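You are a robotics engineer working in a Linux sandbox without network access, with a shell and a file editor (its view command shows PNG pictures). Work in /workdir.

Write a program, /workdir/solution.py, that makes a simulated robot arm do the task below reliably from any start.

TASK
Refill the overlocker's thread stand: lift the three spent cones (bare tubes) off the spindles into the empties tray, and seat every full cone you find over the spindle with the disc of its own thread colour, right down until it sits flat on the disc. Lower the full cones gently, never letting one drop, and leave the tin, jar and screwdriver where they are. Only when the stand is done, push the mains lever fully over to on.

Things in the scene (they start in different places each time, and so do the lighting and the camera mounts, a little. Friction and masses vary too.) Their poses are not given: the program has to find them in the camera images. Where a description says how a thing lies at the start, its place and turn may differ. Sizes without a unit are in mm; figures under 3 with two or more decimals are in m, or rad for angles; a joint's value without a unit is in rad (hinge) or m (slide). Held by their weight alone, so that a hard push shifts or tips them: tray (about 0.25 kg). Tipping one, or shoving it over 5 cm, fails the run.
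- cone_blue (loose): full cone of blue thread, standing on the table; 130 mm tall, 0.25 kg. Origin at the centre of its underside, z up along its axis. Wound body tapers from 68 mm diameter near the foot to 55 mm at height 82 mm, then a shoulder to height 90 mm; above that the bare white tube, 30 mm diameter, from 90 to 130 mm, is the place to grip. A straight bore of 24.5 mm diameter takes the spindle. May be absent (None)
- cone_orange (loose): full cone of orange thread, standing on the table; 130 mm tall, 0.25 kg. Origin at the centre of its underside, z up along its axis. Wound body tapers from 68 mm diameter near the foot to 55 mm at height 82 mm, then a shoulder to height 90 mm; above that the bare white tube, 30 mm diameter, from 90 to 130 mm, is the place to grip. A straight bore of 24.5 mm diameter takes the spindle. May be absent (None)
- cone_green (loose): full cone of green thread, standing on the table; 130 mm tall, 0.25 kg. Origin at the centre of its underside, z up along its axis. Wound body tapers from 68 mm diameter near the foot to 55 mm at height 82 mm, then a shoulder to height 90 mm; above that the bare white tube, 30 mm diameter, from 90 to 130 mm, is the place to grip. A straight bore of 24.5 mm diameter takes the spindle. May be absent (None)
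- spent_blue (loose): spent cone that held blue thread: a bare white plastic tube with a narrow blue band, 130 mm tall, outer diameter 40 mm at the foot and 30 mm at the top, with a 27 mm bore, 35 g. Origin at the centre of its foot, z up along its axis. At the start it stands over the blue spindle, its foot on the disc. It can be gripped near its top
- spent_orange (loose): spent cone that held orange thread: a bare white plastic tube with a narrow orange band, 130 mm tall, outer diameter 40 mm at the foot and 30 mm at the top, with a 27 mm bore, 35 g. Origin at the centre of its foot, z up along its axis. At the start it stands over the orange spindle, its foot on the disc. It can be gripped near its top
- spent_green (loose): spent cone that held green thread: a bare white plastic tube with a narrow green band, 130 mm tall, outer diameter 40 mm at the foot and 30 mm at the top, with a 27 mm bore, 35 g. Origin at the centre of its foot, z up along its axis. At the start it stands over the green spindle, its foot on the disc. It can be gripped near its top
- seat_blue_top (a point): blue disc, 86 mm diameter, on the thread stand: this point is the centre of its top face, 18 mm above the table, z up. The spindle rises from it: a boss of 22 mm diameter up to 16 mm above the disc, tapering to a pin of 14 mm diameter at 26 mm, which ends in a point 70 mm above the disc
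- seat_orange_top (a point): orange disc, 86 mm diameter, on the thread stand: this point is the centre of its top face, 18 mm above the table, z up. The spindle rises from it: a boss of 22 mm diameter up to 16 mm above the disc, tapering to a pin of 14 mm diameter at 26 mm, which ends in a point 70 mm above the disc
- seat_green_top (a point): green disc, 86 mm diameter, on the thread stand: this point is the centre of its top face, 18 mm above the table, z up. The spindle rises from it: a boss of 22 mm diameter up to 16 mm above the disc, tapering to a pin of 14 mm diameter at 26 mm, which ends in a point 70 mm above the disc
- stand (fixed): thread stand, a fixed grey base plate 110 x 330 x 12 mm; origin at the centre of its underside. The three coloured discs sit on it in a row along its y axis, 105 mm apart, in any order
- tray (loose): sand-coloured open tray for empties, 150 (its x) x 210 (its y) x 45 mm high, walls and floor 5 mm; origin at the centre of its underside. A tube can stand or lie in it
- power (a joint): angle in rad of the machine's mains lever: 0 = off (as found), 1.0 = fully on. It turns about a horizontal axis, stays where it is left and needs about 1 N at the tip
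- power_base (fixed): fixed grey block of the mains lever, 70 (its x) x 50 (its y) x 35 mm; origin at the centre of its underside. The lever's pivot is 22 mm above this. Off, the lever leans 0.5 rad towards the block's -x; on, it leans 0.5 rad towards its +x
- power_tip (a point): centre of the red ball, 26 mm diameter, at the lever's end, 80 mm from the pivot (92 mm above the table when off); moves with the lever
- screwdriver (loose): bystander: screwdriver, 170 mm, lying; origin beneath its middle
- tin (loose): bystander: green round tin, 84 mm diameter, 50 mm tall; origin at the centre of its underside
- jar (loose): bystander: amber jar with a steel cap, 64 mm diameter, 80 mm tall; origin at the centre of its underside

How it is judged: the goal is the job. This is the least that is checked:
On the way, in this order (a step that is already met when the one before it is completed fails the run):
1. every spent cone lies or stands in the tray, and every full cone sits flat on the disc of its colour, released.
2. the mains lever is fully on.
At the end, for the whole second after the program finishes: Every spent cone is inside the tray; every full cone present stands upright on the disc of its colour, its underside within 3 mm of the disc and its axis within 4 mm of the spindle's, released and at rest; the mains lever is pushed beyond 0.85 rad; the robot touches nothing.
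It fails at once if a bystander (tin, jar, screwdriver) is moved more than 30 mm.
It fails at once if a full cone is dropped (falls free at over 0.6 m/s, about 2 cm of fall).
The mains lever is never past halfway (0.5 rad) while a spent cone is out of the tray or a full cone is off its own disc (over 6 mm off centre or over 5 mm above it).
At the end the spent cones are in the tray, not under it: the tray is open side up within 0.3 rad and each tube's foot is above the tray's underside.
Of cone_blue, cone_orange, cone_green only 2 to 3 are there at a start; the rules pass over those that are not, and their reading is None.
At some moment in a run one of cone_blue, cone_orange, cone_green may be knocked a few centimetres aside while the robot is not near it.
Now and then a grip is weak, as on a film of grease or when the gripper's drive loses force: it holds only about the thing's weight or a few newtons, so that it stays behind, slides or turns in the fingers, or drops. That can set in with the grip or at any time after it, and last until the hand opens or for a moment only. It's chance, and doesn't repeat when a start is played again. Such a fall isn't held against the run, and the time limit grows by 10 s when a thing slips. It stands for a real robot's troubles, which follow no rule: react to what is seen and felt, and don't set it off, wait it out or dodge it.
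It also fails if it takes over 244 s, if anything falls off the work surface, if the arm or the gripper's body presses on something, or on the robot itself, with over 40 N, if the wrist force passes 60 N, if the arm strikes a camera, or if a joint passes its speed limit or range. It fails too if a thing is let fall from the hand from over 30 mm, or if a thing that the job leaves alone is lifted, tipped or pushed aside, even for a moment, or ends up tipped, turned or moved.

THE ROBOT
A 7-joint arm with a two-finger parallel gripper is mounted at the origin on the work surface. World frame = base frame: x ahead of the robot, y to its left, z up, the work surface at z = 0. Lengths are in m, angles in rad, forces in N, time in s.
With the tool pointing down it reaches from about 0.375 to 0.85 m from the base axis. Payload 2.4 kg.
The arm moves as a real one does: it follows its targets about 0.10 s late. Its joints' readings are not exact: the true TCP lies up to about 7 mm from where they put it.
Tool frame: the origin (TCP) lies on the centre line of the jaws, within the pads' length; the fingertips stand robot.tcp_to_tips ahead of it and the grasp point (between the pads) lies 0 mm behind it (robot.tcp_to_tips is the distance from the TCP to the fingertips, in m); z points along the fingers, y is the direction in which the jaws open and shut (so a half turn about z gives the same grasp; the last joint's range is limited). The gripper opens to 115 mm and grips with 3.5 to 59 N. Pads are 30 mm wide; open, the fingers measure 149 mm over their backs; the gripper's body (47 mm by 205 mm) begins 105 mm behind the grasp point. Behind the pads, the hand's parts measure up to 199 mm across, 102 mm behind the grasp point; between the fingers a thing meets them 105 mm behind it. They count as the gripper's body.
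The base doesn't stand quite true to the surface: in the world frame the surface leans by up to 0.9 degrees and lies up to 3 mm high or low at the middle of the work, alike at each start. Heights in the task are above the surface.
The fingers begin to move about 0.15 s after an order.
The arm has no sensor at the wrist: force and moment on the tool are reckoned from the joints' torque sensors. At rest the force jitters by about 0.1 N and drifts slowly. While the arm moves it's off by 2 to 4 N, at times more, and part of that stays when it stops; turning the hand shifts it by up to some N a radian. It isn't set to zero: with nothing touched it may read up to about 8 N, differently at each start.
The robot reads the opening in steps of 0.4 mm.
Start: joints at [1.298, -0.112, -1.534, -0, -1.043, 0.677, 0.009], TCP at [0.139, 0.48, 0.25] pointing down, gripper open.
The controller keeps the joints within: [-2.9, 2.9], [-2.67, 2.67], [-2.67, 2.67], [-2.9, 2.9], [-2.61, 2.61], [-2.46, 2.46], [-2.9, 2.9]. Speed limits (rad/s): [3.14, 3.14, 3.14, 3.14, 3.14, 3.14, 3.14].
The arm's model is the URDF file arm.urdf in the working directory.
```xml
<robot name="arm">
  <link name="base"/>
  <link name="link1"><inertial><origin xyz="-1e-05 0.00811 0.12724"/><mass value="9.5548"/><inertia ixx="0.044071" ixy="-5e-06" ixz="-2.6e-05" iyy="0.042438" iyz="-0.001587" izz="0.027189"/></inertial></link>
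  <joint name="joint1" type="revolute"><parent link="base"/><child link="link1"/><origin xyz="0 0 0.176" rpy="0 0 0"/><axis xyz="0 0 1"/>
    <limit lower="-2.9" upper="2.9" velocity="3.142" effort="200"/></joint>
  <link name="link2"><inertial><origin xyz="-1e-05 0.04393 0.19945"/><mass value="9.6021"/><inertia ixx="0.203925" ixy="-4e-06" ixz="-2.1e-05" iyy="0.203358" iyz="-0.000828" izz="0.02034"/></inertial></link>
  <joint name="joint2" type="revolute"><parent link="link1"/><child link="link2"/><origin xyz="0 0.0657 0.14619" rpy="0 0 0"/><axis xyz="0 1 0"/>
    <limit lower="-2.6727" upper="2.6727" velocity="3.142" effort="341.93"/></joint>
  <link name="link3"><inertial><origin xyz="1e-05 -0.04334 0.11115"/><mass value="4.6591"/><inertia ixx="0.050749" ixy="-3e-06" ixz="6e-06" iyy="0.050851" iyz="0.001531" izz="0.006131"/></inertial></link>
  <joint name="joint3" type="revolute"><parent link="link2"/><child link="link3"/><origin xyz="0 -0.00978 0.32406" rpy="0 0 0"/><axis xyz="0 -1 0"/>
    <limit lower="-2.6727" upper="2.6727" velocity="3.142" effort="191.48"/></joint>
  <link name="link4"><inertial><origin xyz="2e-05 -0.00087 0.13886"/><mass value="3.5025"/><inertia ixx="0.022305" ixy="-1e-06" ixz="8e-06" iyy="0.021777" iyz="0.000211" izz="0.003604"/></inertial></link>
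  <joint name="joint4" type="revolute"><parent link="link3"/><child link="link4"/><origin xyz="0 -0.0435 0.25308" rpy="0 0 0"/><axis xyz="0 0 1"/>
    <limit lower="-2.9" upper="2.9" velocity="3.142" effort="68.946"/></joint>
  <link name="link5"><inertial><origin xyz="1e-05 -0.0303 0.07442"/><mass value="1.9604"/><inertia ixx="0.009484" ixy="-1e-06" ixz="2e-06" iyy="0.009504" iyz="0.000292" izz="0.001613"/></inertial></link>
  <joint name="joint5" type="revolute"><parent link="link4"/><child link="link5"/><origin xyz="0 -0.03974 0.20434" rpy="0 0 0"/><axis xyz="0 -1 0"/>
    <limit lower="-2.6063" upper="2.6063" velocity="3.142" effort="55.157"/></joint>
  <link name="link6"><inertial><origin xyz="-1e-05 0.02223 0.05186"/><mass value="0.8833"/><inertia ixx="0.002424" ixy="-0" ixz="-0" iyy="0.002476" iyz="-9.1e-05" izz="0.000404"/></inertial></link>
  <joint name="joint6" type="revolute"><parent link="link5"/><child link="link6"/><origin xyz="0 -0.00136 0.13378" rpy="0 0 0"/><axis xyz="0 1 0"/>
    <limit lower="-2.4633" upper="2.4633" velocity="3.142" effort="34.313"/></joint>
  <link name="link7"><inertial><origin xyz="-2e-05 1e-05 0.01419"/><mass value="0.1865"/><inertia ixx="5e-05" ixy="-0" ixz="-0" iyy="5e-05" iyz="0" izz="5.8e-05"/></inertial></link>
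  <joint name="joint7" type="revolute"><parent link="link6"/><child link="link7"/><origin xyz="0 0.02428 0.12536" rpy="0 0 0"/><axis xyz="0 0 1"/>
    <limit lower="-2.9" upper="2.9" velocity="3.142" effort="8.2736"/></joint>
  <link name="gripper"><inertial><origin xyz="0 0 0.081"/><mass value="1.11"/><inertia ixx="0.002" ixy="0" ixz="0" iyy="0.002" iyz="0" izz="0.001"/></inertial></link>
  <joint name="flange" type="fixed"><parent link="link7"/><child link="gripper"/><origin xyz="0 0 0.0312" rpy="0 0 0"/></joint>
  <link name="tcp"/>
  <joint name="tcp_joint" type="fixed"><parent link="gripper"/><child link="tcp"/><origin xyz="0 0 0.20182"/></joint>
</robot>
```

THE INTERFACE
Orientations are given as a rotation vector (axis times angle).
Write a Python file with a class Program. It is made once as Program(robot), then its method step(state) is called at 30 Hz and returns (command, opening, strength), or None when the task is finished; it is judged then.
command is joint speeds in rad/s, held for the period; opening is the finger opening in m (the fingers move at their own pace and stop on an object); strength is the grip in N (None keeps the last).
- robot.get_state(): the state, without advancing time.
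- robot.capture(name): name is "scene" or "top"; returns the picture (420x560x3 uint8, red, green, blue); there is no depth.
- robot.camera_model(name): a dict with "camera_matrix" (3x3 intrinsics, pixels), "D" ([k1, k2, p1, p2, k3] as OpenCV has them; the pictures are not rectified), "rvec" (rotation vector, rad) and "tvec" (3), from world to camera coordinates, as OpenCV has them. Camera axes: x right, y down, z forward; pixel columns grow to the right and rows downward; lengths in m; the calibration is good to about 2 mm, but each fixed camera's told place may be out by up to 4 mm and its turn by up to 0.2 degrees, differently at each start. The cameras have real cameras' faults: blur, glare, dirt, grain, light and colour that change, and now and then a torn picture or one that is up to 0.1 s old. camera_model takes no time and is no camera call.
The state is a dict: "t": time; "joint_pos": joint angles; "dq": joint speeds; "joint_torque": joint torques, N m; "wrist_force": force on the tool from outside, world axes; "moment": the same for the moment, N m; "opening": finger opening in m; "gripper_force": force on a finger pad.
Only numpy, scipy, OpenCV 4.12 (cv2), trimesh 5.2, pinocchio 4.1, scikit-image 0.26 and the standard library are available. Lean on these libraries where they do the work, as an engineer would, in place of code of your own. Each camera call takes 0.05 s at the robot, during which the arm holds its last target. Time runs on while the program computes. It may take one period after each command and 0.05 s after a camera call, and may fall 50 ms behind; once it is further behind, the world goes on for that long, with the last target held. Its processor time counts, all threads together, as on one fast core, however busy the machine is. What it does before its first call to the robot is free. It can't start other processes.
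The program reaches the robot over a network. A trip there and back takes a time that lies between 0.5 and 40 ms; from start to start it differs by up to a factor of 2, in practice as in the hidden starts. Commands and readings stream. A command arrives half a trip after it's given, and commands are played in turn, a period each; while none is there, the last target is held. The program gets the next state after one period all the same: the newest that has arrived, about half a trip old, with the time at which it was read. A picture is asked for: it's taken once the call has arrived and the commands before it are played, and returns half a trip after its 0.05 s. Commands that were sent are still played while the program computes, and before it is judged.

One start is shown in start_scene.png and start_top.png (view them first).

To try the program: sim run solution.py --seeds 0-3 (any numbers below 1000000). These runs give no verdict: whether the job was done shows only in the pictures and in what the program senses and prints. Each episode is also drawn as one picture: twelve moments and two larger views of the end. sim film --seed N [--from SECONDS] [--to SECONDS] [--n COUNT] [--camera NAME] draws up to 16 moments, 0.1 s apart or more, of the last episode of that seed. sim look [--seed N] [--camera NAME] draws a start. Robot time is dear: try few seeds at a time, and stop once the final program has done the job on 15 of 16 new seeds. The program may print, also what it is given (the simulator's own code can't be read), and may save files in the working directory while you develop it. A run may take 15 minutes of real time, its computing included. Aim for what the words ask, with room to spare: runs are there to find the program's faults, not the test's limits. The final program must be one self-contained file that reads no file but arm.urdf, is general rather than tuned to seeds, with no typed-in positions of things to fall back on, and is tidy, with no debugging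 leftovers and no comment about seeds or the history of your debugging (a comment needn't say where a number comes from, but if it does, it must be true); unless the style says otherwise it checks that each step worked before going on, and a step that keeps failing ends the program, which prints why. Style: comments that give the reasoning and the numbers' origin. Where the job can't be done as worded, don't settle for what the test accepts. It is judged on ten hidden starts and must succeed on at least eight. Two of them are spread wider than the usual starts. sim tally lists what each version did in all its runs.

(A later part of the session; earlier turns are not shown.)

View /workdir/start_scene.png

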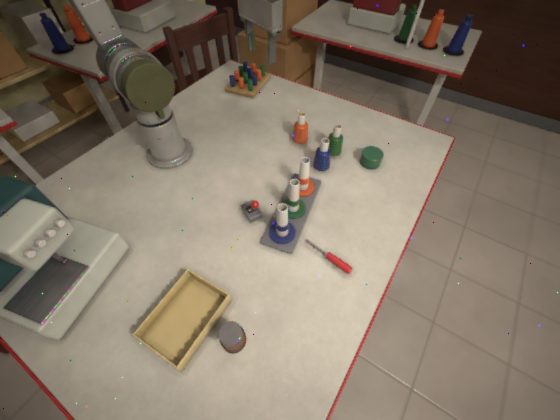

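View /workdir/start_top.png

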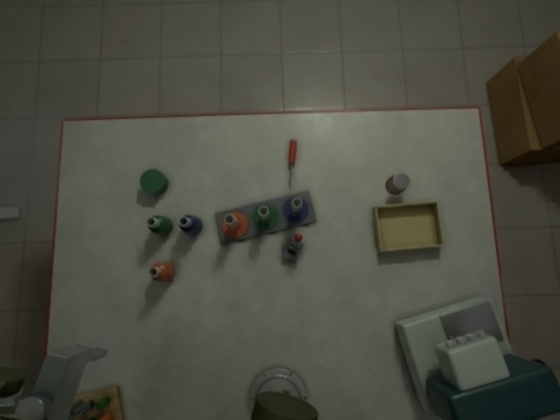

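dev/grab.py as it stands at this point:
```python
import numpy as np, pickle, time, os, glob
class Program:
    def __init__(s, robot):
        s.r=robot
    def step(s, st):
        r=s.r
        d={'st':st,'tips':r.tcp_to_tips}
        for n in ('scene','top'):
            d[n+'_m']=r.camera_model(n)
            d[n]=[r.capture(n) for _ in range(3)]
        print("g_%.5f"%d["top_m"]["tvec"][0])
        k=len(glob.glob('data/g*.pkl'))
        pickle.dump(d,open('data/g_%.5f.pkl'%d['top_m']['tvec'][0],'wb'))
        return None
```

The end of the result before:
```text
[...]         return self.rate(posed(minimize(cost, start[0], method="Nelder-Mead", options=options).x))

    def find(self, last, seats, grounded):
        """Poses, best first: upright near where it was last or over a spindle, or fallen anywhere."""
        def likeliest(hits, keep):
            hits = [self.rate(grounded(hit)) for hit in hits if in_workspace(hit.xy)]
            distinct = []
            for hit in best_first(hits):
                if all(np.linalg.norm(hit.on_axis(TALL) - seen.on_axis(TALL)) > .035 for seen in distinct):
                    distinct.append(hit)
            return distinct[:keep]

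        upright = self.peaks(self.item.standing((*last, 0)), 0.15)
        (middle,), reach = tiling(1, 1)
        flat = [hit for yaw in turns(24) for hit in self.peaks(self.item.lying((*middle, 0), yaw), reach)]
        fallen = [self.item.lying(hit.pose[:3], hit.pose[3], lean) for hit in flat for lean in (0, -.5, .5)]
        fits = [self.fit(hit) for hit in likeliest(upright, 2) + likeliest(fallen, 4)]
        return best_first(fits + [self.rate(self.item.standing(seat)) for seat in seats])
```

```bash
cd /workdir; cat dev/p_task.py | head -520
```

```bash
cd /workdir; cat dev/p_task.py | tail -n +521
```

```bash
cd /workdir; cat dev/grab.py dev/t4.py; ls data | head -80; sim run dev/grab.py --seeds 100
```

```text


# ---------------------------------------------------------------------------
# Free space
# ---------------------------------------------------------------------------

class Relief:
    """The height of whatever stands on the table, on a grid."""
    CELL = 0.003
    CORNER = np.array([0.05, -0.85])
    SIZE = (334, 567)  # 1.0 m by 1.7 m

    def __init__(self, things, level):
        self.level = level
        self.height = np.zeros(self.SIZE, np.float32)
        parts = [points for thing in things for _, points in thing.parts()]
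        for points in sorted(parts, key=lambda points: points[:, 2].max()):
            hull = cv2.convexHull(np.column_stack(self.cells(points)[::-1]).astype(np.int32))
            cv2.fillConvexPoly(self.height, hull, max(points[:, 2].max() - level, 0.001))
        self.xy = self.CORNER + self.CELL * np.moveaxis(np.indices(self.SIZE), 0, -1)
        radius = np.linalg.norm(self.xy, axis=2)
        outer = REACH[1] - 0.02  # the reach is a little less with the hand raised
        self.out_of_reach = np.maximum(0, np.maximum(REACH[0] - radius, radius - outer))
        self.room = self.CELL * distance_transform_edt(self.height == 0)
        self.padded = swell(self.height, 2)  # by 6 mm, for what the cameras may be out

    def cells(self, points):
        index = np.round((np.asarray(points)[..., :2] - self.CORNER) / self.CELL).astype(int)
        return tuple(np.clip(index, 0, np.subtract(self.SIZE, 1)).T)

    def route(self, start, goal, radius, shunned):
        """A smooth way for a carried thing, and the height of the tallest thing under it at each point.

        Anything within 14 mm of its rim counts as under it. The way keeps to bare table
        where it can, with up to 45 mm to spare, and else crosses what is lowest.
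        """
        under = swell(self.height, round((radius + 0.014) / self.CELL))
        crowding = np.clip(1 - (self.room - radius) / 0.045, 0, 1)
        cost = 1 + 3 * crowding ** 2 + 5 * (under > 0) + 100 * under + 300 * self.out_of_reach
        for thing in shunned:  # what falls may roll, so these get a wide berth
            cost += 4 * np.clip(1 - np.linalg.norm(self.xy - thing.xy, axis=2) / 0.2, 0, 1)
        cells, _ = route_through_array(cost, self.cells(start), self.cells(goal), geometric=True)
        way = np.vstack([start, self.xy[tuple(np.transpose(cells))], goal])
        way = gaussian_filter1d(np.pad(way, ((20, 20), (0, 0)), "edge"), 5, axis=0, mode="nearest")
        return way, maximum_filter1d(under[self.cells(way)], 3)

    def free_spot(self, near, room):
        """The nearest place in reach with nothing within `room` of it."""
        cost = np.linalg.norm(self.xy - near, axis=2) + 20 * (np.maximum(0, room - self.room) + self.out_of_reach)
        return self.xy[np.unravel_index(cost.argmin(), self.SIZE)]

    def lowest_tcp(self, xy, yaw, gap, tips):
        """How low the TCP can go with the hand open by `gap`.

        Fingers are 30 mm wide and (149 - 115) / 2 = 17 mm thick; the body, 47 by 205 mm, is 102 mm up.
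        """
        across = gap / 2 + np.linspace(0, .017, 4)
        fingers = box(np.linspace(-.015, .015, 6), np.r_[across, -across], (-tips,))
        body = box(np.linspace(-.024, .024, 7), np.linspace(-.103, .103, 25), (.102,))
        hand = np.vstack([fingers, body]) @ turn(yaw).T + np.r_[xy, 0]
        return self.level + (self.padded[self.cells(hand)] - hand[:, 2]).max()


# ---------------------------------------------------------------------------
# The arm. Motions are generators that yield one command per period.
# ---------------------------------------------------------------------------

PERIOD = 1 / 30
START = np.array([1.298, -0.112, -1.534, 0.0, -1.043, 0.677, 0.009])
JOINT_SPEED = 2.3  # of the 3.14 rad/s allowed
TURN_SPEED = 1.8   # of the hand about its axis
# The arm lags 0.1 s and yields only 1 mm to about 12 N (measured on the table), so speed sets
# the force of a touch. CREEP is for where one is expected, WARY for where one is possible.
CREEP, WARY = 0.015, 0.033
# Sideways the hand yields 1 mm to about 3 N (measured on a spindle). With
# this gain, in m/s per N, giving way is slow enough for the lag not to make it ring.
GIVE = 0.0012
NOISE = 2.5  # what the force reading wanders by in slow motion


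class Setback(Exception):
    """A step went wrong; look again and retry."""


class Failed(Exception):
    """The job can't go on."""


def jaw(yaw):
    """The direction in which the fingers open."""
    return np.array([np.sin(yaw), -np.cos(yaw), 0.0])


def neutral_yaw(xy):
    """The hand's yaw that has the last joint in the middle of its range."""
    return np.arctan2(xy[1], xy[0]) - np.pi


def handy_yaw(xy, yaw, period=np.pi):
    """Of the yaws that give the same grasp, the one nearest to neutral."""
    neutral = neutral_yaw(xy)
    return neutral + (yaw - neutral + period / 2) % period - period / 2


def quarter_turn(xy, yaw):
    return yaw - np.copysign(np.pi / 2, yaw - neutral_yaw(xy))


def give_way(push):
    """The sideways velocity with which to yield to a push."""
    size = np.linalg.norm(push[:2])
    return push[:2] / max(size, NOISE) * min(GIVE * max(size - NOISE, 0), CREEP)


class Arm:
    """Moves the hand, always pointing down, by its pose (x, y, z, yaw)."""

    def __init__(self):
        self.model = pin.buildModelFromUrdf("arm.urdf")
        self.data = self.model.createData()
        self.frame = self.model.getFrameId("tcp")
        self.q = START.copy()  # the joints' target: the sum of all commands
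        hand = self.fk(START)
        self.home = np.r_[hand.translation, handy_yaw(hand.translation, pin.rpy.matrixToRpy(hand.rotation)[2])]
        self.pose = self.home.copy()
        self.opening, self.strength = 0.06, 10.0
        self.holding = False
        self.state = None

    def fk(self, q):
        pin.framesForwardKinematics(self.model, self.data, q)
        return self.data.oMf[self.frame].copy()

    def ik(self, pose):
        """Damped least squares. The spare freedom keeps the arm near its start posture, elbow up."""
        rotation = pin.rpy.rpyToMatrix(np.pi, 0.0, float(pose[3]))
        q = self.q
        for _ in range(4):
            hand = self.fk(q)
            error = np.r_[pose[:3] - hand.translation, pin.log3(rotation @ hand.rotation.T)]
            J = pin.computeFrameJacobian(self.model, self.data, q, self.frame, pin.LOCAL_WORLD_ALIGNED)
            inverse = J.T @ np.linalg.inv(J @ J.T + 1e-4 * np.eye(6))
            q = q + inverse @ error + 0.03 * (np.eye(7) - inverse @ J) @ ((START - q) * [0, 1, 1, 1, 1, 1, 0])
            q[2] = min(q[2], -0.1)  # at the end of its reach the elbow must not flip through straight
        return np.clip(q, self.model.lowerPositionLimit + 0.1, self.model.upperPositionLimit - 0.1)

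    @property
    def tcp(self):
        return self.fk(np.array(self.state["joint_pos"])).translation

    @property
    def force(self):
        return np.array(self.state["wrist_force"])

    @property
    def gap(self):
        return self.state["opening"]

    def tick(self, pose=None):
        """One period: head for the pose, or hold still, and notice if what is held has gone."""
        speed = np.zeros(7)
        if pose is not None:
            self.pose = np.array(pose, float)
            speed = (self.ik(self.pose) - self.q) / PERIOD
            speed /= max(1.0, np.abs(speed).max() / JOINT_SPEED)
        self.q = self.q + speed * PERIOD
        yield speed, self.opening, self.strength
        if self.holding and self.gap < 0.02:  # nothing that is carried is under 30 mm thick
            self.holding = False
            raise Setback("it slipped out of the fingers")

    def wait(self, seconds):
        """Stay put. Returns the force at rest, which serves as zero for the next touch."""
        forces = []
        for _ in range(round(seconds / PERIOD)):
            yield from self.tick()
            forces.append(self.force)
        return np.mean(forces[-4:], axis=0)

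    def follow(self, way, speed):
        """Run through poses with a smooth start and stop."""
        way = np.vstack([self.pose, way])
        steps = np.diff(way, axis=0)
        times = np.r_[0, np.cumsum(np.maximum(np.linalg.norm(steps[:, :3], axis=1) / speed,
                                              np.abs(steps[:, 3]) / TURN_SPEED) + 1e-9)]
        if times[-1] < 1e-3:
            return
        ramp = 0.3 + 0.6 * speed  # keeps the acceleration under 2 m/s^2
        pace = np.convolve(np.ones(int(times[-1] / PERIOD) + 1), np.hanning(round(ramp / PERIOD))[1:-1])
        for time in times[-1] * np.cumsum(pace) / pace.sum():
            yield from self.tick([np.interp(time, times, column) for column in way.T])
        for _ in range(30):  # catch up, should the joints' speed cap have held the arm back
            if np.abs(self.ik(self.pose) - self.q).max() < 1e-3:
                break
            yield from self.tick(self.pose)

    def move(self, xy=None, z=None, yaw=None, speed=0.3):
        goal = self.pose.copy()
        for index, value in ((slice(0, 2), xy), (2, z), (3, yaw)):
            if value is not None:
                goal[index] = value
        yield from self.follow([goal], speed)

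    def swing(self, goal, speed):
        """Go to a pose on an arc about the base; a straight line could pass too close to it."""
        polar = [(np.hypot(x, y), np.arctan2(y, x), z, yaw) for x, y, z, yaw in (self.pose, goal)]
        radius, bearing, z, yaw = np.linspace(*polar, 40).T
        yield from self.follow(np.c_[radius * np.cos(bearing), radius * np.sin(bearing), z, yaw], speed)

    def lower(self, z, speed, zero, press=5.0, give=False):
        """Go down to z, or until something pushes back with `press`; says whether it did."""
        last = round(0.2 / PERIOD)  # keep feeling while the arm catches up with its target
        while last:
            push = self.force - zero
            if push[2] > press:
                yield from self.tick(np.r_[self.pose[:2], max(self.pose[2], self.tcp[2]), self.pose[3]])
                return True
            drift = give_way(push) if give else np.zeros(2)
            last -= self.pose[2] <= z
            height = max(z, self.pose[2] - PERIOD * speed)
            yield from self.tick(np.r_[self.pose[:2] + PERIOD * drift, height, self.pose[3]])
        return False

    def open(self, width, speed=0.06):
        """Let go, slowly enough not to flick what was held."""
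        self.holding = False
        self.opening = self.gap
        while self.opening < width:
            self.opening = min(width, self.opening + speed * PERIOD)
            yield from self.tick()
        self.opening = width
        yield from self.fingers_at_rest()

    def close(self, strength, speed=0.06):
        """Close gently: the order runs just ahead of the fingers until they are stopped."""
        self.strength, self.opening = strength, min(self.opening, self.gap)
        while self.opening > max(0.0, self.gap - 0.018):
            self.opening = max(0.0, self.opening - speed * PERIOD)
            yield from self.tick()
        self.opening = 0.0
        yield from self.fingers_at_rest()

    def fingers_at_rest(self):
        gaps = []
        while len(gaps) < 7 or (np.ptp(gaps[-4:]) > .0005 and len(gaps) < 60):  # 7 periods outlast their 0.15 s delay
            yield from self.tick()
            gaps.append(self.gap)


# ---------------------------------------------------------------------------
# The job
# ---------------------------------------------------------------------------

TRAVEL = 0.20     # TCP height of the empty hand: its tips clear a seated cone (148 mm) by 40 mm
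GRIP = 0.111      # TCP above the foot: the tips stay 10 mm above a full cone's shoulder
WIDE = 0.062      # opening around a 30 mm tube: allows for 16 mm of error
LOOSE = 0.050     # opening that frees a tube whose place is known
AROUND = 0.058    # opening around a lying tube, up to 40 mm thick
DOUBT = 0.016     # how far a height may be out before it has been felt: arm 7, table 9 mm
SLIDE = 0.030     # how far a thing can slide down in the fingers before it is lost
SIDE = 0.030      # tubes stand this far from the tray's long axis, to leave room for a lying one
ATTEMPTS = 5      # for each thing
# Likeness in trial pictures: at least 0.52 for a full cone, at most 0.27 for the best look-alike.
PRESENT = 0.40
UPRIGHT = 0.60  # likeness that settles that something which slipped still stands
FOUND = 90      # the fewest votes that count as a find; a lying tube in plain view gets 350 or more


class Program:
    def __init__(self, robot):
        cv2.setNumThreads(1)
        self.robot = robot
        self.tips = robot.tcp_to_tips
        self.arm = Arm()
        self.shifts = {"top": np.zeros(3), "scene": np.zeros(3)}  # from each camera's world to the arm's
        self.order = None                            # the discs' colours along the stand
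        self.stand = self.tray = self.lever = None
        self.bystanders = []
        self.items = {}                              # where each Item is believed to be
        self.lost = set()                            # Items that aren't where they were put
        self.placed = set()                          # Items that were felt to come to rest in their places
        self.doubted = set()                         # cones that seemed to move as the hand came over
        self.backdrops = []                          # each camera's view without the Items
        self.views = None                            # the last look, until the hand touches something
        self.job = self.run()

    def step(self, state):
        self.arm.state = state
        return next(self.job, None)

    def say(self, text):
        print(f"{self.robot.get_state()['t']:5.1f} s: {text}")

    # -- the plan -------------------------------------------------------------

    def run(self):
        try:
            self.survey()
            yield from self.persist("the stand's height", self.feel_height)
            tries = Counter()
            yield from self.work_through([TUBE], tries, confirm=False)
            yield from self.persist("the middle spindle", lambda: self.feel_spindle(self.order[1]))
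            yield from self.work_through([TUBE, CONE], tries, confirm=True)
            self.say("the stand is done")
            yield from self.persist("the mains lever", self.switch_on)
            self.say("the machine is on")
        except Failed as reason:
            self.say(f"giving up: {reason}")
            yield from self.arm.move(z=max(self.arm.pose[2], TRAVEL))

    def persist(self, name, action):
        for _ in range(ATTEMPTS):
            try:
                return (yield from action())
            except Setback as reason:
                self.say(f"{name}: {reason}")
        raise Failed(f"{name} went wrong {ATTEMPTS} times")

    def work_through(self, kinds, tries, confirm):
        """Deal with things until all of these kinds are in place, as a fresh look confirms if asked."""
        while True:
            if confirm and self.views is None:
                yield from self.take_stock()
            pending = [item for item in self.items if item.kind in kinds and not self.in_place(item)]
            if not pending:
                return
            item = min(pending, key=lambda item: self.priority(item, tries))
            tries[item] += 1
            if tries[item] > ATTEMPTS:
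                raise Failed(f"the {item} is still not in place after {ATTEMPTS} attempts")
            try:
                yield from self.deal_with(item)
            except Setback as reason:
                self.say(f"{item}: {reason}")
                self.placed.discard(item)
                self.lost.add(item)
                yield from self.take_stock()

    def priority(self, item, tries):
        """Tubes before cones. What has fallen comes first, while there is most room, unless it is hemmed in;
        then what stands nearest to its goal, which clears the way for the rest."""
        thing = self.items[item]
        hemmed_in = thing.fallen and self.lying_grasp(item) is None
        goal = self.tray.xy if item.kind is TUBE else self.stand.xy
        return item.kind is CONE, hemmed_in, tries[item] > 2, not thing.fallen, np.linalg.norm(thing.xy - goal)

    def deal_with(self, item):
        lying = self.items[item].fallen
        if item.kind is TUBE:
            return self.lay_in_tray(item) if lying else self.stand_in_tray(item)
        if lying:
            return self.set_upright(item)
        return self.confirm_seated(item) if self.on_seat(item) else self.fit_cone(item)

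    # -- what is where --------------------------------------------------------

    @property
    def level(self):
        return self.stand.pose[2]

    def seat(self, colour):
        return self.stand.place((0, SEATS[self.order.index(colour)], DISC))

    def on_seat(self, item):
        # Within the bore's radius of the spindle, a standing cone must be over it.
        thing = self.items[item]
        return not thing.fallen and np.linalg.norm(thing.xy - self.seat(item.colour)[:2]) < 0.012

    def in_place(self, item):
        if item.kind is CONE:
            return item in self.placed and self.on_seat(item)
        inside = np.abs(self.tray.local(self.items[item].points())[:, :2]).max(0)
        return bool((inside < (0.075 + 0.004, 0.105 + 0.004)).all())  # the outer walls, and the fit's error

    def grounded(self, thing):
        """The thing at the height of what it would rest on."""
        foot, z = thing.on_axis(0.02)[:2], self.level
        if self.stand.distance(foot) < 0:
            z = self.level + DISC
        elif self.tray.distance(foot) < 0:
            z = self.tray.pose[2] + FLOOR
        return thing.moved((0, 0, z - thing.pose[2], 0))

    def fixtures(self):
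        return [self.stand, self.tray, self.lever, *self.bystanders]

    def items_but(self, *excluded):
        return [thing for item, thing in self.items.items() if item not in excluded]

    def relief(self, *excluded):
        return Relief(self.fixtures() + self.items_but(*excluded), self.level)

    def shift_world(self, change):
        """Move everything the cameras tell by what touch has shown them to be out."""
        for shift in self.shifts.values():
            shift += change
        for thing in self.fixtures() + self.items_but():
            thing.pose = thing.pose + np.r_[change, 0]

    # -- looking --------------------------------------------------------------

    def look(self, cameras=("top", "scene")):
        pictures = [[self.robot.capture(name) for name in cameras] for _ in range(3)]
        return [View(self.robot.camera_model(name), shots, self.shifts[name])
                for name, shots in zip(cameras, zip(*pictures))]

    def park_and_look(self):
        """Look from the start pose, where the arm hides nothing from either camera."""
        arm = self.arm
        yield from arm.move(z=max(arm.pose[2], TRAVEL))
        yield from arm.swing(arm.home, speed=0.6)
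        yield from arm.wait(0.2)
        return self.look()

    def survey(self):
        """Find everything, the large and distinct things first."""
        views = self.look()

        def clearest(name, hits):
            if not hits or hits[0].score < PRESENT:
                raise Failed(f"can't find the {name}")
            return hits[0]

        shapes = {order: stand_shape(order, with_tubes=True) for order in itertools.permutations(COLOURS)}
        rough = clearest("stand", search_table(views[:1], shapes.values(), turns(12, np.pi), (1, 1), tries=1))
        # The cameras' errors are independent: split their difference at the stand.
        poses = [refine([view], rough).pose for view in views]
        pose = np.mean(poses, axis=0)
        for name, view, own in zip(self.shifts, views, poses):
            self.shifts[name] = (pose - own)[:3]
            view.centre += self.shifts[name]
        self.order = max(shapes, key=lambda order: rate(views, Thing(shapes[order], pose)).score)
        self.stand = Thing(stand_shape(self.order, with_tubes=False), pose)
        self.items = {Item(TUBE, c): Item(TUBE, c).standing(self.seat(c)) for c in self.order}

        known = [Thing(shapes[self.order], pose)]
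        self.tray = clearest("tray", search_table(views, [tray_shape()], turns(8, np.pi), (1, 2), known, 1))
        known.append(self.tray)
        self.lever = clearest("lever", search_table(views, [lever_shape(0)], turns(14), (2, 4), known))
        known.append(self.lever)
        self.bystanders = search_table(views, [screwdriver_shape()], turns(16), (1, 1), known, 1)
        small = {"tin": tin_shape(), "jar": jar_shape(), **{c: cone_shape(c) for c in COLOURS}}
        found = sort_out(views, small, known + self.bystanders)
        self.bystanders += [found[name] for name in ("tin", "jar") if name in found]
        cones = [c for c in COLOURS if c in found and found[c].score > PRESENT]
        if len(cones) < 2:
            raise Failed(f"there are at least two full cones, but only {len(cones)} can be seen")
        self.items.update({Item(CONE, c): found[c] for c in cones})
        self.say(f"discs: {', '.join(self.order)}; full cones: {', '.join(cones)}")

        self.views = views
        self.backdrops = [np.where(view.outline(self.items_but()), self.draw_fixtures(view), view.features)
                          for view in views]

    def draw_fixtures(self, view):
        picture = np.zeros_like(view.features)
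        for thing in self.fixtures():
            window = view.window(thing, 2)
            picture[window] += view.against(picture).drawn(thing, window)
        return picture

    def take_stock(self):
        """Check that each Item is where it should be, and find those that aren't."""
        for _ in range(3):
            self.views = yield from self.park_and_look()
            self.update(self.views)
            if not self.lost:
                return
            yield from self.arm.wait(1.0)  # it may still be rolling
        raise Failed("can't find the " + " or the ".join(map(str, self.lost)))

    def update(self, plain):
        """Bring the tray, which is loose, and the Items up to date; those not found stay lost."""
        nudged = refine(plain, self.tray, self.items_but(*self.lost))
        self.debug(f"tray {nudged.score:.2f} {((nudged.pose - self.tray.pose) * 1e3).round(1)}")
        if np.linalg.norm(nudged.xy - self.tray.xy) > 0.008:  # more than the fit wanders
            before, self.tray = self.tray, nudged
            self.backdrops = [np.where(view.outline([before, nudged]), self.draw_fixtures(view), backdrop)
                              for view, backdrop in zip(plain, self.backdrops)]
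        views = [view.against(backdrop) for view, backdrop in zip(plain, self.backdrops)]
        for item in sorted(self.items, key=lambda item: item in self.lost):
            if not self.items[item].fallen:
                if self.follow_upright(item, views):
                    self.lost.discard(item)
                else:
                    self.lost.add(item)
        fallen = [item for item, thing in self.items.items() if thing.fallen and item not in self.lost]
        for item in sorted(self.lost, key=lambda item: (item.kind is TUBE, item.colour)) + fallen:
            self.track(item, views)

    def follow_upright(self, item, views):
        """Fit an upright Item anew; says whether it looks about as clear as it did."""
        thing, others = self.items[item], self.items_but(item, *self.lost)
        seen = refine(views, self.grounded(thing), others)
        if item in self.lost or (item.kind is CONE and not self.on_seat(item)):  # slipped, or perhaps knocked
            seen = best_first([seen, *search(views, [self.grounded(thing)], 0.10, others + self.bystanders, 1)])[0]
        self.debug(f"{item} {seen.score:.2f} {((seen.pose - thing.pose) * 1e3).round(1)}")
        if seen.score < max(0.8 * thing.score, UPRIGHT if item in self.lost else PRESENT):
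            return False
        self.items[item] = seen
        return True

    def track(self, item, views):
        """Find an Item that has fallen or may have."""
        others, before = self.items_but(item, *self.lost), self.items[item]
        bare = [self.draw_fixtures(view) for view in views]
        tracker = Tracker(item, views, bare, others, self.relief(item, *self.lost))
        hits = [tracker.fit(self.grounded(before))]
        if item in self.lost or hits[0].score < 0.8 * before.score:
            hits += tracker.find(before.xy, [self.seat(c) for c in COLOURS], self.grounded)
        self.debug(f"find {item} " + " ".join(f"{h.score:.0f}{'L' if h.fallen else 'S'}{h.pose.round(3)}{(h.on_axis(TALL)-h.on_axis(0))[2]:.3f}" for h in best_first(hits)[:1]) + str([(round(h.score),h.fallen) for h in hits[1:]]))
        # Reaching low beside a thing that in fact stands would strike it, so lying has to win clearly.
        best = max(hits, key=lambda hit: hit.score * (1 if hit.fallen else 1.4))
        if best.score < FOUND:
            if item in self.placed:  # hidden by glare or dirt, then: had it fallen, it would show elsewhere
                self.lost.discard(item)
            else:
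                self.lost.add(item)
            return
        if not best.fallen:  # votes place an upright thing only roughly
```

```text
            best = best_first([refine(views, best, others), *search(views, [best], 0.06, others)])[0]
        self.items[item] = best
        if not self.in_place(item):
            self.placed.discard(item)
        if item in self.lost:
            self.lost.remove(item)
            self.say(f"the {item} {'lies' if best.fallen else 'stands'} at {best.xy.round(3)}")

    def debug(self, text):
        pass

    def has_stayed(self, item, before):
        """Whether an Item looks as it did. With the hand over it, only the scene camera can tell."""
        now, = self.look(["scene"])
        window, mask = before.patch(self.items[item], self.items_but(item))
        return mask.sum() < 100 or correlation(before.features[window][mask], now.features[window][mask]) > 0.7

    # -- feeling --------------------------------------------------------------

    def hover(self, xy, yaw, opening):
        arm = self.arm
        self.views = None
        if arm.pose[2] < TRAVEL:
            yield from arm.move(z=TRAVEL)
        arm.opening = opening
        yield from arm.swing(np.r_[xy, TRAVEL, yaw], speed=0.55)

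    def feel_top(self, xy, height):
        """Touch the top of a cone with the closed fingers; returns its height."""
        arm = self.arm
        yield from self.hover(xy, neutral_yaw(xy), 0.0)
        yield from arm.move(z=height + self.tips + DOUBT)
        zero = yield from arm.wait(0.3)
        if not (yield from arm.lower(height + self.tips - DOUBT, CREEP, zero)):
            raise Setback("the fingers felt nothing")
        felt = arm.tcp[2] - self.tips
        yield from arm.move(z=arm.pose[2] + 0.012)
        return felt

    def feel_height(self):
        """Learn the stand's height, as the arm reckons it, from the top of the middle tube."""
        seat = self.seat(self.order[1])
        top = yield from self.feel_top(seat[:2], seat[2] + TALL)
        self.debug(f"height {(top - seat[2] - TALL) * 1e3:.1f}")
        self.shift_world(np.array([0, 0, top - seat[2] - TALL]))

    def feel_spindle(self, colour):
        """Pinch a spindle's pin twice, a quarter turn apart, to learn its place to about 1 mm.

        Off centre, one finger meets the pin first. The weak grip then stalls or pulls the hand
        over; the opening and the joints say how far off the pin is, the force says on which side.
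        """
        arm = self.arm
        seat = self.seat(colour)
        xy, relief = seat[:2], self.relief()
        height = seat[2] + 0.046  # the pads lie on the straight part of the pin
        yaw = self.crosswise_yaw(relief, xy, height, 0.046, neutral_yaw(xy) - np.pi / 4)
        yield from self.hover(xy, yaw, 0.046)
        yield from self.reach_down(height, seat[2] + SPINDLE)
        for yaw in (yaw, quarter_turn(xy, yaw)):
            yield from arm.move(xy, yaw=yaw)
            zero = yield from arm.wait(0.3)
            yield from arm.close(4.0)
            push = ((yield from arm.wait(0.15)) - zero) @ jaw(yaw)
            gap, axis = arm.gap, jaw(yaw)[:2]
            xy = xy + axis * ((arm.tcp[:2] - xy) @ axis + np.copysign(max(gap - PIN, 0) / 2, push))
            self.debug(f"probe gap {gap * 1e3:.1f} push {push:.1f} {((xy - seat[:2]) * 1e3).round(1)}")
            yield from arm.open(0.046, speed=0.1)
            if gap < PIN - 0.002 or (gap > PIN + 0.002 and abs(push) < 1.5):
                raise Setback("the fingers didn't close on the pin")
        self.shift_world(np.r_[xy - seat[:2], 0])

    # -- handling -------------------------------------------------------------

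    def crosswise_yaw(self, relief, xy, height, gap, wanted):
        """A yaw near the wanted one at which the hand is clear, as it also is a quarter turn on."""
        def in_the_way(yaw):
            lowest = max(relief.lowest_tcp(xy, y, gap, self.tips) for y in (yaw, yaw + np.pi / 2))
            return max(lowest + 0.004 - height, 0), abs(yaw - wanted)
        return min(wanted + turns(8, np.pi / 2), key=in_the_way)

    def reach_down(self, height, top):
        """Lower the open fingers around a thing, warily once they are near its top."""
        arm = self.arm
        yield from arm.move(z=max(height, top + self.tips + 0.008))
        zero = yield from arm.wait(0.2)
        if (yield from arm.lower(height, WARY, zero, press=6)) and arm.tcp[2] > height + 0.010:
            raise Setback("a finger landed on something")
        return zero

    def grip(self, strength, thickest=0.045):
        """Close on a tube; says whether there is one, at least 25 mm and at most `thickest` across."""
        arm = self.arm
        for _ in range(3):
            yield from arm.close(strength)
            self.debug(f"grip {arm.gap * 1e3:.1f} {arm.state['gripper_force']:.1f}")
            if not 0.025 < arm.gap < thickest:
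                yield from arm.open(max(LOOSE, arm.gap + 0.015), speed=0.1)
                return False
            if arm.state["gripper_force"] > strength / 2:
                return True
            self.say(f"the pads press with only {arm.state['gripper_force']:.1f} N; gripping again")
            yield from arm.open(arm.gap + 0.012)
        raise Setback("the grip stays weak")

    def take_hold(self, strength):
        if not (yield from self.grip(strength)):
            raise Setback("the fingers found no tube")

    def carry(self, item, goal, yaw, hang, radius, clearance):
        """Take what hangs `hang` below the TCP to `goal`, as low as the things on the way allow.

        It stays low until the last obstacle must be climbed, and moves at 0.2 m/s,
        so that if it slips it falls a short way, onto bare table, and tends to stay upright.
        """
        arm = self.arm
        way, under = self.relief(item).route(arm.pose[:2], goal, radius, self.bystanders)
        yaws = np.linspace(arm.pose[3], yaw, len(way))
        climb = max(np.flatnonzero(under == 0), default=0) if under[-1] > under[0] else 0
        arm.holding, height = True, arm.pose[2]
        try:
            for leg in (slice(0, climb + 1), slice(climb, None)):
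                if len(way[leg]) > 1:
                    height = max(height, self.level + under[leg].max() + clearance + hang)
                    self.debug(f"leg {len(way[leg])} foot {(height - hang - self.level) * 1e3:.0f}")
                    yield from arm.move(z=height, speed=0.2)
                    yield from arm.follow(np.c_[way[leg], np.full(len(way[leg]), height), yaws[leg]], speed=0.2)
        finally:
            self.items[item] = item.standing(np.r_[arm.pose[:2], self.level])  # where to look, should it be lost

    def set_down(self, height, early):
        """Lower what is held until it rests, which is expected at `height` but may be `early`, and let go."""
        arm = self.arm
        yield from arm.move(z=min(arm.pose[2], height + early), speed=0.2)
        zero = yield from arm.wait(0.25)
        touched = yield from arm.lower(height + 0.008, WARY, zero)
        touched = touched or (yield from arm.lower(height - DOUBT, CREEP, zero))
        self.debug(f"set down {touched} {(arm.tcp[2] - height) * 1e3:.1f} gap {arm.gap * 1e3:.1f}")
        yield from arm.open(arm.gap + 0.018)
        return touched

    # -- spent cones ----------------------------------------------------------

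    def tray_side(self):
        """The half of the tray, as the sign of its x, that is nearer the middle of the arm's reach."""
        return min((-1, 1), key=lambda s: abs(np.linalg.norm(self.tray.place((s * SIDE, 0, 0))[:2]) - np.mean(REACH)))

    def stand_in_tray(self, item):
        """Lift a standing tube and stand it on the tray's floor."""
        arm, tube = self.arm, self.items[item]
        # The ends of one side fill first, the far one before the near, so that no tube is carried
        # over another. 62 mm apart, tubes leave 18 mm to the end walls and 22 mm to each other.
        side = self.tray_side()
        far = np.sign(self.tray.local(self.stand.pose[:3])[1]) * -0.062
        spots = [self.tray.place((s * SIDE, y, FLOOR)) for s in (side, -side) for y in (far, -far, 0)]
        spot = max(spots, key=lambda p: min(0.035, *(other.distance(p) for other in self.items_but(item))))

        height, relief = tube.pose[2] + GRIP, self.relief(item)
        wanted = handy_yaw(tube.xy, self.tray.pose[3] + np.pi / 2)
        yaw = min(wanted + turns(8, np.pi), key=lambda y: (
            max(relief.lowest_tcp(tube.xy, y, WIDE, self.tips), height), abs(y - wanted)))
        yield from self.hover(tube.xy, handy_yaw(tube.xy, yaw), WIDE)
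        yield from self.reach_down(height, tube.pose[2] + TALL)
        yield from self.take_hold(12.0)  # ample for 0.35 N, and it slips before a jam could strain the wrist
        yield from self.carry(item, spot[:2], handy_yaw(spot, self.tray.pose[3] + np.pi / 2), GRIP, TUBE.radius, 0.025)
        if (yield from self.set_down(spot[2] + GRIP, SLIDE)):
            self.placed.add(item)
        self.items[item] = item.standing(spot)
        yield from arm.move(z=TRAVEL)

    def lying_grasp(self, item):
        """The first good station (distance from the foot) with room for the hand, and how high the hand must stay."""
        thing, relief = self.items[item], self.relief(item)
        bystanders = Relief(self.bystanders, self.level)
        grasps = []
        for station in (.065, .08, .095, .11, .05, .035, .02) if item.kind is TUBE else (.114,):
            point = thing.on_axis(station)
            hand = point[:2], thing.pose[3], AROUND, self.tips
            short = max(relief.lowest_tcp(*hand) + 0.004 - point[2], 0)
            # The tips must get down to the axis, and nowhere near a bystander.
            if short < self.tips + 0.002 and bystanders.lowest_tcp(*hand) < self.level + self.tips + 0.001:
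                grasps.append((station, short))
        return min(grasps, key=lambda grasp: round(grasp[1] / 0.006), default=None)

    def grip_fallen(self, item, strength):
        """Grip a fallen Item across its tube; returns the point of its axis that is held.

        The cameras see its coloured part well, but may take a shadow for the white end.
        Touch tells: the wrong way round, the fingers find the thick foot or nothing.
        """
        for _ in range(2):
            grasp, thing = self.lying_grasp(item), self.items[item]
            self.debug(f"lying grasp {grasp}")
            if grasp is None:
                raise Setback("it lies too close to something for the fingers to get around it")
            station, short = grasp
            point = thing.on_axis(station)
            yield from self.hover(point[:2], handy_yaw(point, thing.pose[3]), AROUND)
            yield from self.reach_down(point[2] + short, point[2] + 0.030)
            thickness = 0.040 - 0.010 * (station - 0.015) / TALL  # at the pads' edge nearer the foot
            if (yield from self.grip(strength, thickness + 0.003)):
                return point
            mirrored = np.r_[2 * thing.on_axis(item.kind.mark)[:2] - thing.xy, thing.pose[2]]
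            self.items[item] = item.lying(mirrored, thing.pose[3] + np.pi)
        raise Setback("the fingers found no tube")

    def lay_in_tray(self, item):
        """Pick up a tube that has fallen over and lay it along the tray."""
        point = yield from self.grip_fallen(item, 10.0)  # light, so that a leaning tube swivels level when put down
        arm, tube = self.arm, self.items[item]
        hang = arm.pose[2] - tube.pose[2]
        level_hang = arm.pose[2] - point[2] + TUBE.radius
        held, twist = tube.local(point) * (1, 1, 0), arm.pose[3] - tube.pose[3]
        relief = self.relief(item)
        beside = swell(relief.height, round(0.024 / Relief.CELL))

        def placing(x, y, yaw):  # best where tube and hand get lowest, then on the side left free for it
            laid = item.lying(self.tray.place((x, y, FLOOR)), self.tray.pose[3] + yaw)
            axis = [laid.on_axis(station) for station in np.linspace(0.02, TALL - 0.02, 10)]
            rests = self.level + beside[relief.cells(axis)].max() + level_hang
            hand = relief.lowest_tcp(laid.place(held)[:2], laid.pose[3], arm.gap + 0.018, self.tips)
            return round(max(rests, hand), 2), abs(x + self.tray_side() * .018) + abs(y), laid

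        options = itertools.product(np.linspace(-.036, .036, 13), (0, -.018, .018), (np.pi / 2, -np.pi / 2))
        laid = min((placing(*option) for option in options), key=lambda p: p[:2])[2]
        tcp = laid.place(held)
        yaw = handy_yaw(tcp, laid.pose[3] + twist)
        if np.cos(yaw - twist - laid.pose[3]) < 0:  # end for end, which the last joint can reach
            laid = laid.moved((0, 0, 0, np.pi))
            tcp = laid.place(held)
        yield from self.carry(item, tcp[:2], yaw, hang, abs(held[0]) + TALL / 2, 0.025)
        yield from self.set_down(laid.pose[2] + level_hang, hang - level_hang + 0.045)
        self.items[item] = laid
        yield from arm.move(z=TRAVEL)
        self.lost.add(item)  # it may roll
        yield from self.take_stock()

    # -- full cones -----------------------------------------------------------

    def fit_cone(self, item):
        """Pick up a standing cone and lower it over its spindle until it is felt to rest on the disc."""
        arm, cone, seat = self.arm, self.items[item], self.seat(item.colour)
        before, height = self.views[1], cone.pose[2] + GRIP
        yaw = self.crosswise_yaw(self.relief(item), cone.xy, height, WIDE, neutral_yaw(cone.xy) - np.pi / 4)
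        yield from self.hover(cone.xy, quarter_turn(cone.xy, yaw), WIDE)
        yield from arm.wait(0.15)
        if item not in self.doubted and not self.has_stayed(item, before):
            self.doubted.add(item)  # the look that follows settles it, even if it was only a shadow
            raise Setback("it seems to have moved")
        # Jaws centre a thing only across their pads. Closing them twice, a quarter turn
        # apart, puts the cone on the hand's axis whatever the cameras' error.
        yield from self.reach_down(height, cone.pose[2] + TALL)
        yield from self.take_hold(22.0)
        yield from arm.open(LOOSE + 0.004)
        yield from arm.move(yaw=yaw)
        yield from self.take_hold(22.0)  # ample for 2.5 N, and it slips before a jam could strain the wrist
        hang = arm.pose[2] - cone.pose[2]
        yield from self.carry(item, seat[:2], yaw, hang, CONE.radius, SLIDE + 0.008)

        # The bore leaves 5 mm around the pin and 1.25 mm around the boss, whose taper guides the
        # cone while the hand gives way. The cone may hang low, so the whole way down is felt.
        seated = seat[2] + hang
        yield from arm.move(z=seated + SPINDLE + SLIDE, speed=0.2)
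        zero = yield from arm.wait(0.25)
        stopped = yield from arm.lower(seated + 0.008, WARY, zero, press=8, give=True)
        if stopped and arm.tcp[2] > seated + SLIDE + 0.010:
            self.say(f"{item}: it missed the spindle; setting it down to grip it afresh")
            yield from self.put_on_table(item, hang)
            yield from self.feel_spindle(item.colour)
            return
        if stopped:  # caught on the boss, or down early: a lighter grip lets it align or slide
            arm.strength = 6.0
            yield from arm.wait(0.3)
        touched = yield from arm.lower(seated - 0.012, CREEP, zero, press=16 if stopped else 7, give=True)
        above = arm.tcp[2] - seated
        self.debug(f"seat {stopped} {touched} {above * 1e3:.1f} xy {((arm.tcp - seat)[:2] * 1e3).round(1)} f {(arm.force - zero).round(1)}")
        yield from arm.open(LOOSE)
        self.items[item] = item.standing(seat)
        if touched and not stopped and above < 0.005:
            self.placed.add(item)
        yield from arm.move(z=TRAVEL)

    def confirm_seated(self, item):
        """Feel whether a cone that wasn't felt going home is right down."""
        seat = self.seat(item.colour)
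        above = (yield from self.feel_top(seat[:2], seat[2] + TALL + 0.008)) - seat[2] - TALL
        self.debug(f"confirm {above * 1e3:.1f}")
        if above > 0.005:  # the table's lean accounts for 2 mm, the arm for about as much
            raise Setback(f"it stands {above * 1000:.0f} mm high")
        self.placed.add(item)

    def put_on_table(self, item, hang):
        arm = self.arm
        spot = self.relief(item).free_spot(arm.pose[:2], 0.08)
        yield from self.carry(item, spot, arm.pose[3], hang, CONE.radius + 0.02, SLIDE + 0.008)
        yield from self.set_down(self.level + hang, SLIDE + 0.008)
        yield from arm.move(z=TRAVEL)

    def set_upright(self, item):
        """Stand a fallen cone up again.

        Held lightly by the end of its tube, it swivels between the pads and hangs
        upright. Its foot meanwhile drags only over the place where it lay.
        """
        point = yield from self.grip_fallen(item, 5.0)  # measured to hold 10 N, four times its weight
        arm, cone = self.arm, self.items[item]
        hang = np.linalg.norm(point - cone.on_axis(0))
        arm.holding = True
        hanging = np.r_[cone.xy, cone.pose[2] + hang + 0.02, arm.pose[3]]
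        yield from arm.follow([arm.pose + (0, 0, 0.03, 0), hanging], speed=0.08)
        yield from arm.wait(0.4)  # for the swing to die down
        yield from self.put_on_table(item, hang)

    # -- the lever ------------------------------------------------------------

    def lever_angle(self, views):
        """From how far the ball is from its place when off; the block's turn is less well seen than that."""
        guesses = [Thing([("red", ball(.013, (0, 0, 0)))], np.r_[self.lever.place(lever_tip(a)), 0])
                   for a in np.linspace(0, 1, 5)]
        hits = search(views, guesses, 0.015, self.items_but())
        if not hits or hits[0].score < 0.25:
            raise Failed("can't find the lever's ball")
        chord = np.linalg.norm(hits[0].pose[:3] - self.lever.place(lever_tip(0)))
        self.debug(f"ball {hits[0].score:.2f}")
        return 2 * np.arcsin(min(chord / (2 * .080), 1))

    def switch_on(self):
        """Pinch the ball from the sides, where the cones are not in the way, and push it along its arc."""
        arm = self.arm
        start = self.lever_angle(self.views or (yield from self.park_and_look()))
        tip = self.lever.place(lever_tip(start))
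        yaw = handy_yaw(tip, self.lever.pose[3])
        yield from self.hover(tip[:2], yaw, 0.054)
        zero = yield from self.reach_down(tip[2], tip[2] + 0.013)
        yield from arm.close(6.0)  # enough for the 1 N it takes; at the stop the ball slides in the pads
        aside = 0.0
        for angle in np.arange(start, 1.1, 0.4 * PERIOD):  # 0.1 rad past the stop allows for 8 mm of error
            aside += PERIOD * give_way(((arm.force - zero) @ jaw(yaw)) * jaw(yaw)) @ jaw(yaw)[:2]
            yield from arm.tick(np.r_[self.lever.place(lever_tip(angle)) + aside * jaw(yaw), yaw])
        yield from arm.wait(0.25)
        yield from arm.open(LOOSE)
        self.views = yield from self.park_and_look()
        angle = self.lever_angle(self.views)
        self.debug(f"lever {start:.2f} -> {angle:.2f} aside {aside * 1e3:.1f}")
        if angle < 0.92:  # at its stop, the cameras read it a few hundredths short of 1
            raise Setback(f"it stands at {angle:.2f} rad")
```

```text
import numpy as np, pickle, time, os, glob
class Program:
    def __init__(s, robot):
        s.r=robot
    def step(s, st):
        r=s.r
        d={'st':st,'tips':r.tcp_to_tips}
        for n in ('scene','top'):
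            d[n+'_m']=r.camera_model(n)
            d[n]=[r.capture(n) for _ in range(3)]
        print("g_%.5f"%d["top_m"]["tvec"][0])
        k=len(glob.glob('data/g*.pkl'))
        pickle.dump(d,open('data/g_%.5f.pkl'%d['top_m']['tvec'][0],'wb'))
        return None
from off import *
from data import load
from multiprocessing import Pool
D=load()
def run(s):
    d=D[s];r=Fake({n:d[n+'_m'] for n in ('top','scene')});r.g=d;p=S.Program(r);p.say=lambda t:0
    F={};so=S.sort_out
    def f(*a): F.update(so(*a)); return F
    S.sort_out=f;p.survey();S.sort_out=so
    return [(round(t.score,2),k,s,t.xy.round(2).tolist()) for k,t in F.items()]+[(round(t.score,2),k,s) for k,t in (('tray',p.tray),('lever',p.lever),('scr',p.bystanders[0]))]
out=sum(Pool(4).map(run,sorted(D)),[])
for o in sorted(out):
    if o[0]<.64: print(*o)
exp1.pkl
fit.pkl
g_-0.00418.pkl
g_-0.01148.pkl
g_-0.01664.pkl
g_-0.01725.pkl
g_-0.01921.pkl
g_-0.02174.pkl
g_-0.02263.pkl
g_-0.02300.pkl
g_-0.02489.pkl
g_-0.02497.pkl
g_-0.02582.pkl
g_-0.02601.pkl
g_-0.02731.pkl
g_-0.02906.pkl
g_-0.03207.pkl
g_-0.03259.pkl
g_-0.03419.pkl
g_-0.03534.pkl
g_-0.03675.pkl
g_-0.03793.pkl
g_-0.03858.pkl
g_-0.04037.pkl
g_-0.04506.pkl
g_-0.04522.pkl
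g_-0.04811.pkl
g_-0.05236.pkl
g_-0.05274.pkl
g_-0.05296.pkl
g_-0.05373.pkl
g_-0.06171.pkl
g_-0.06221.pkl
g_-0.06485.pkl
grab.log
log_-0.01725.pkl
log_-0.01725.pklp
log_-0.01921.pkl
log_-0.01921.pklp
log_-0.02174.pkl
log_-0.02174.pklp
log_-0.02906.pkl
log_-0.02906.pklp
log_-0.03207.pkl
log_-0.03207.pklp
log_-0.03259.pkl
log_-0.03259.pklp
log_-0.03534.pkl
log_-0.03534.pklp
log_-0.04037.pkl
log_-0.04037.pklp
log_-0.04522.pkl
log_-0.04522.pklp
log_-0.05236.pkl
log_-0.05236.pklp
log_-0.05274.pkl
log_-0.05274.pklp
log_-0.06221.pkl
log_-0.06221.pklp
log_-0.06485.pkl
log_-0.06485.pklp
run.log
seed 100: ran (1.75 s)
  peaks (forces smoothed over 0.04 s; joint_speed as a share of its limit): {'wrist_N': 1.18, 'joint_speed': 0.01}
  printed:
    g_-0.04201
1 run
```

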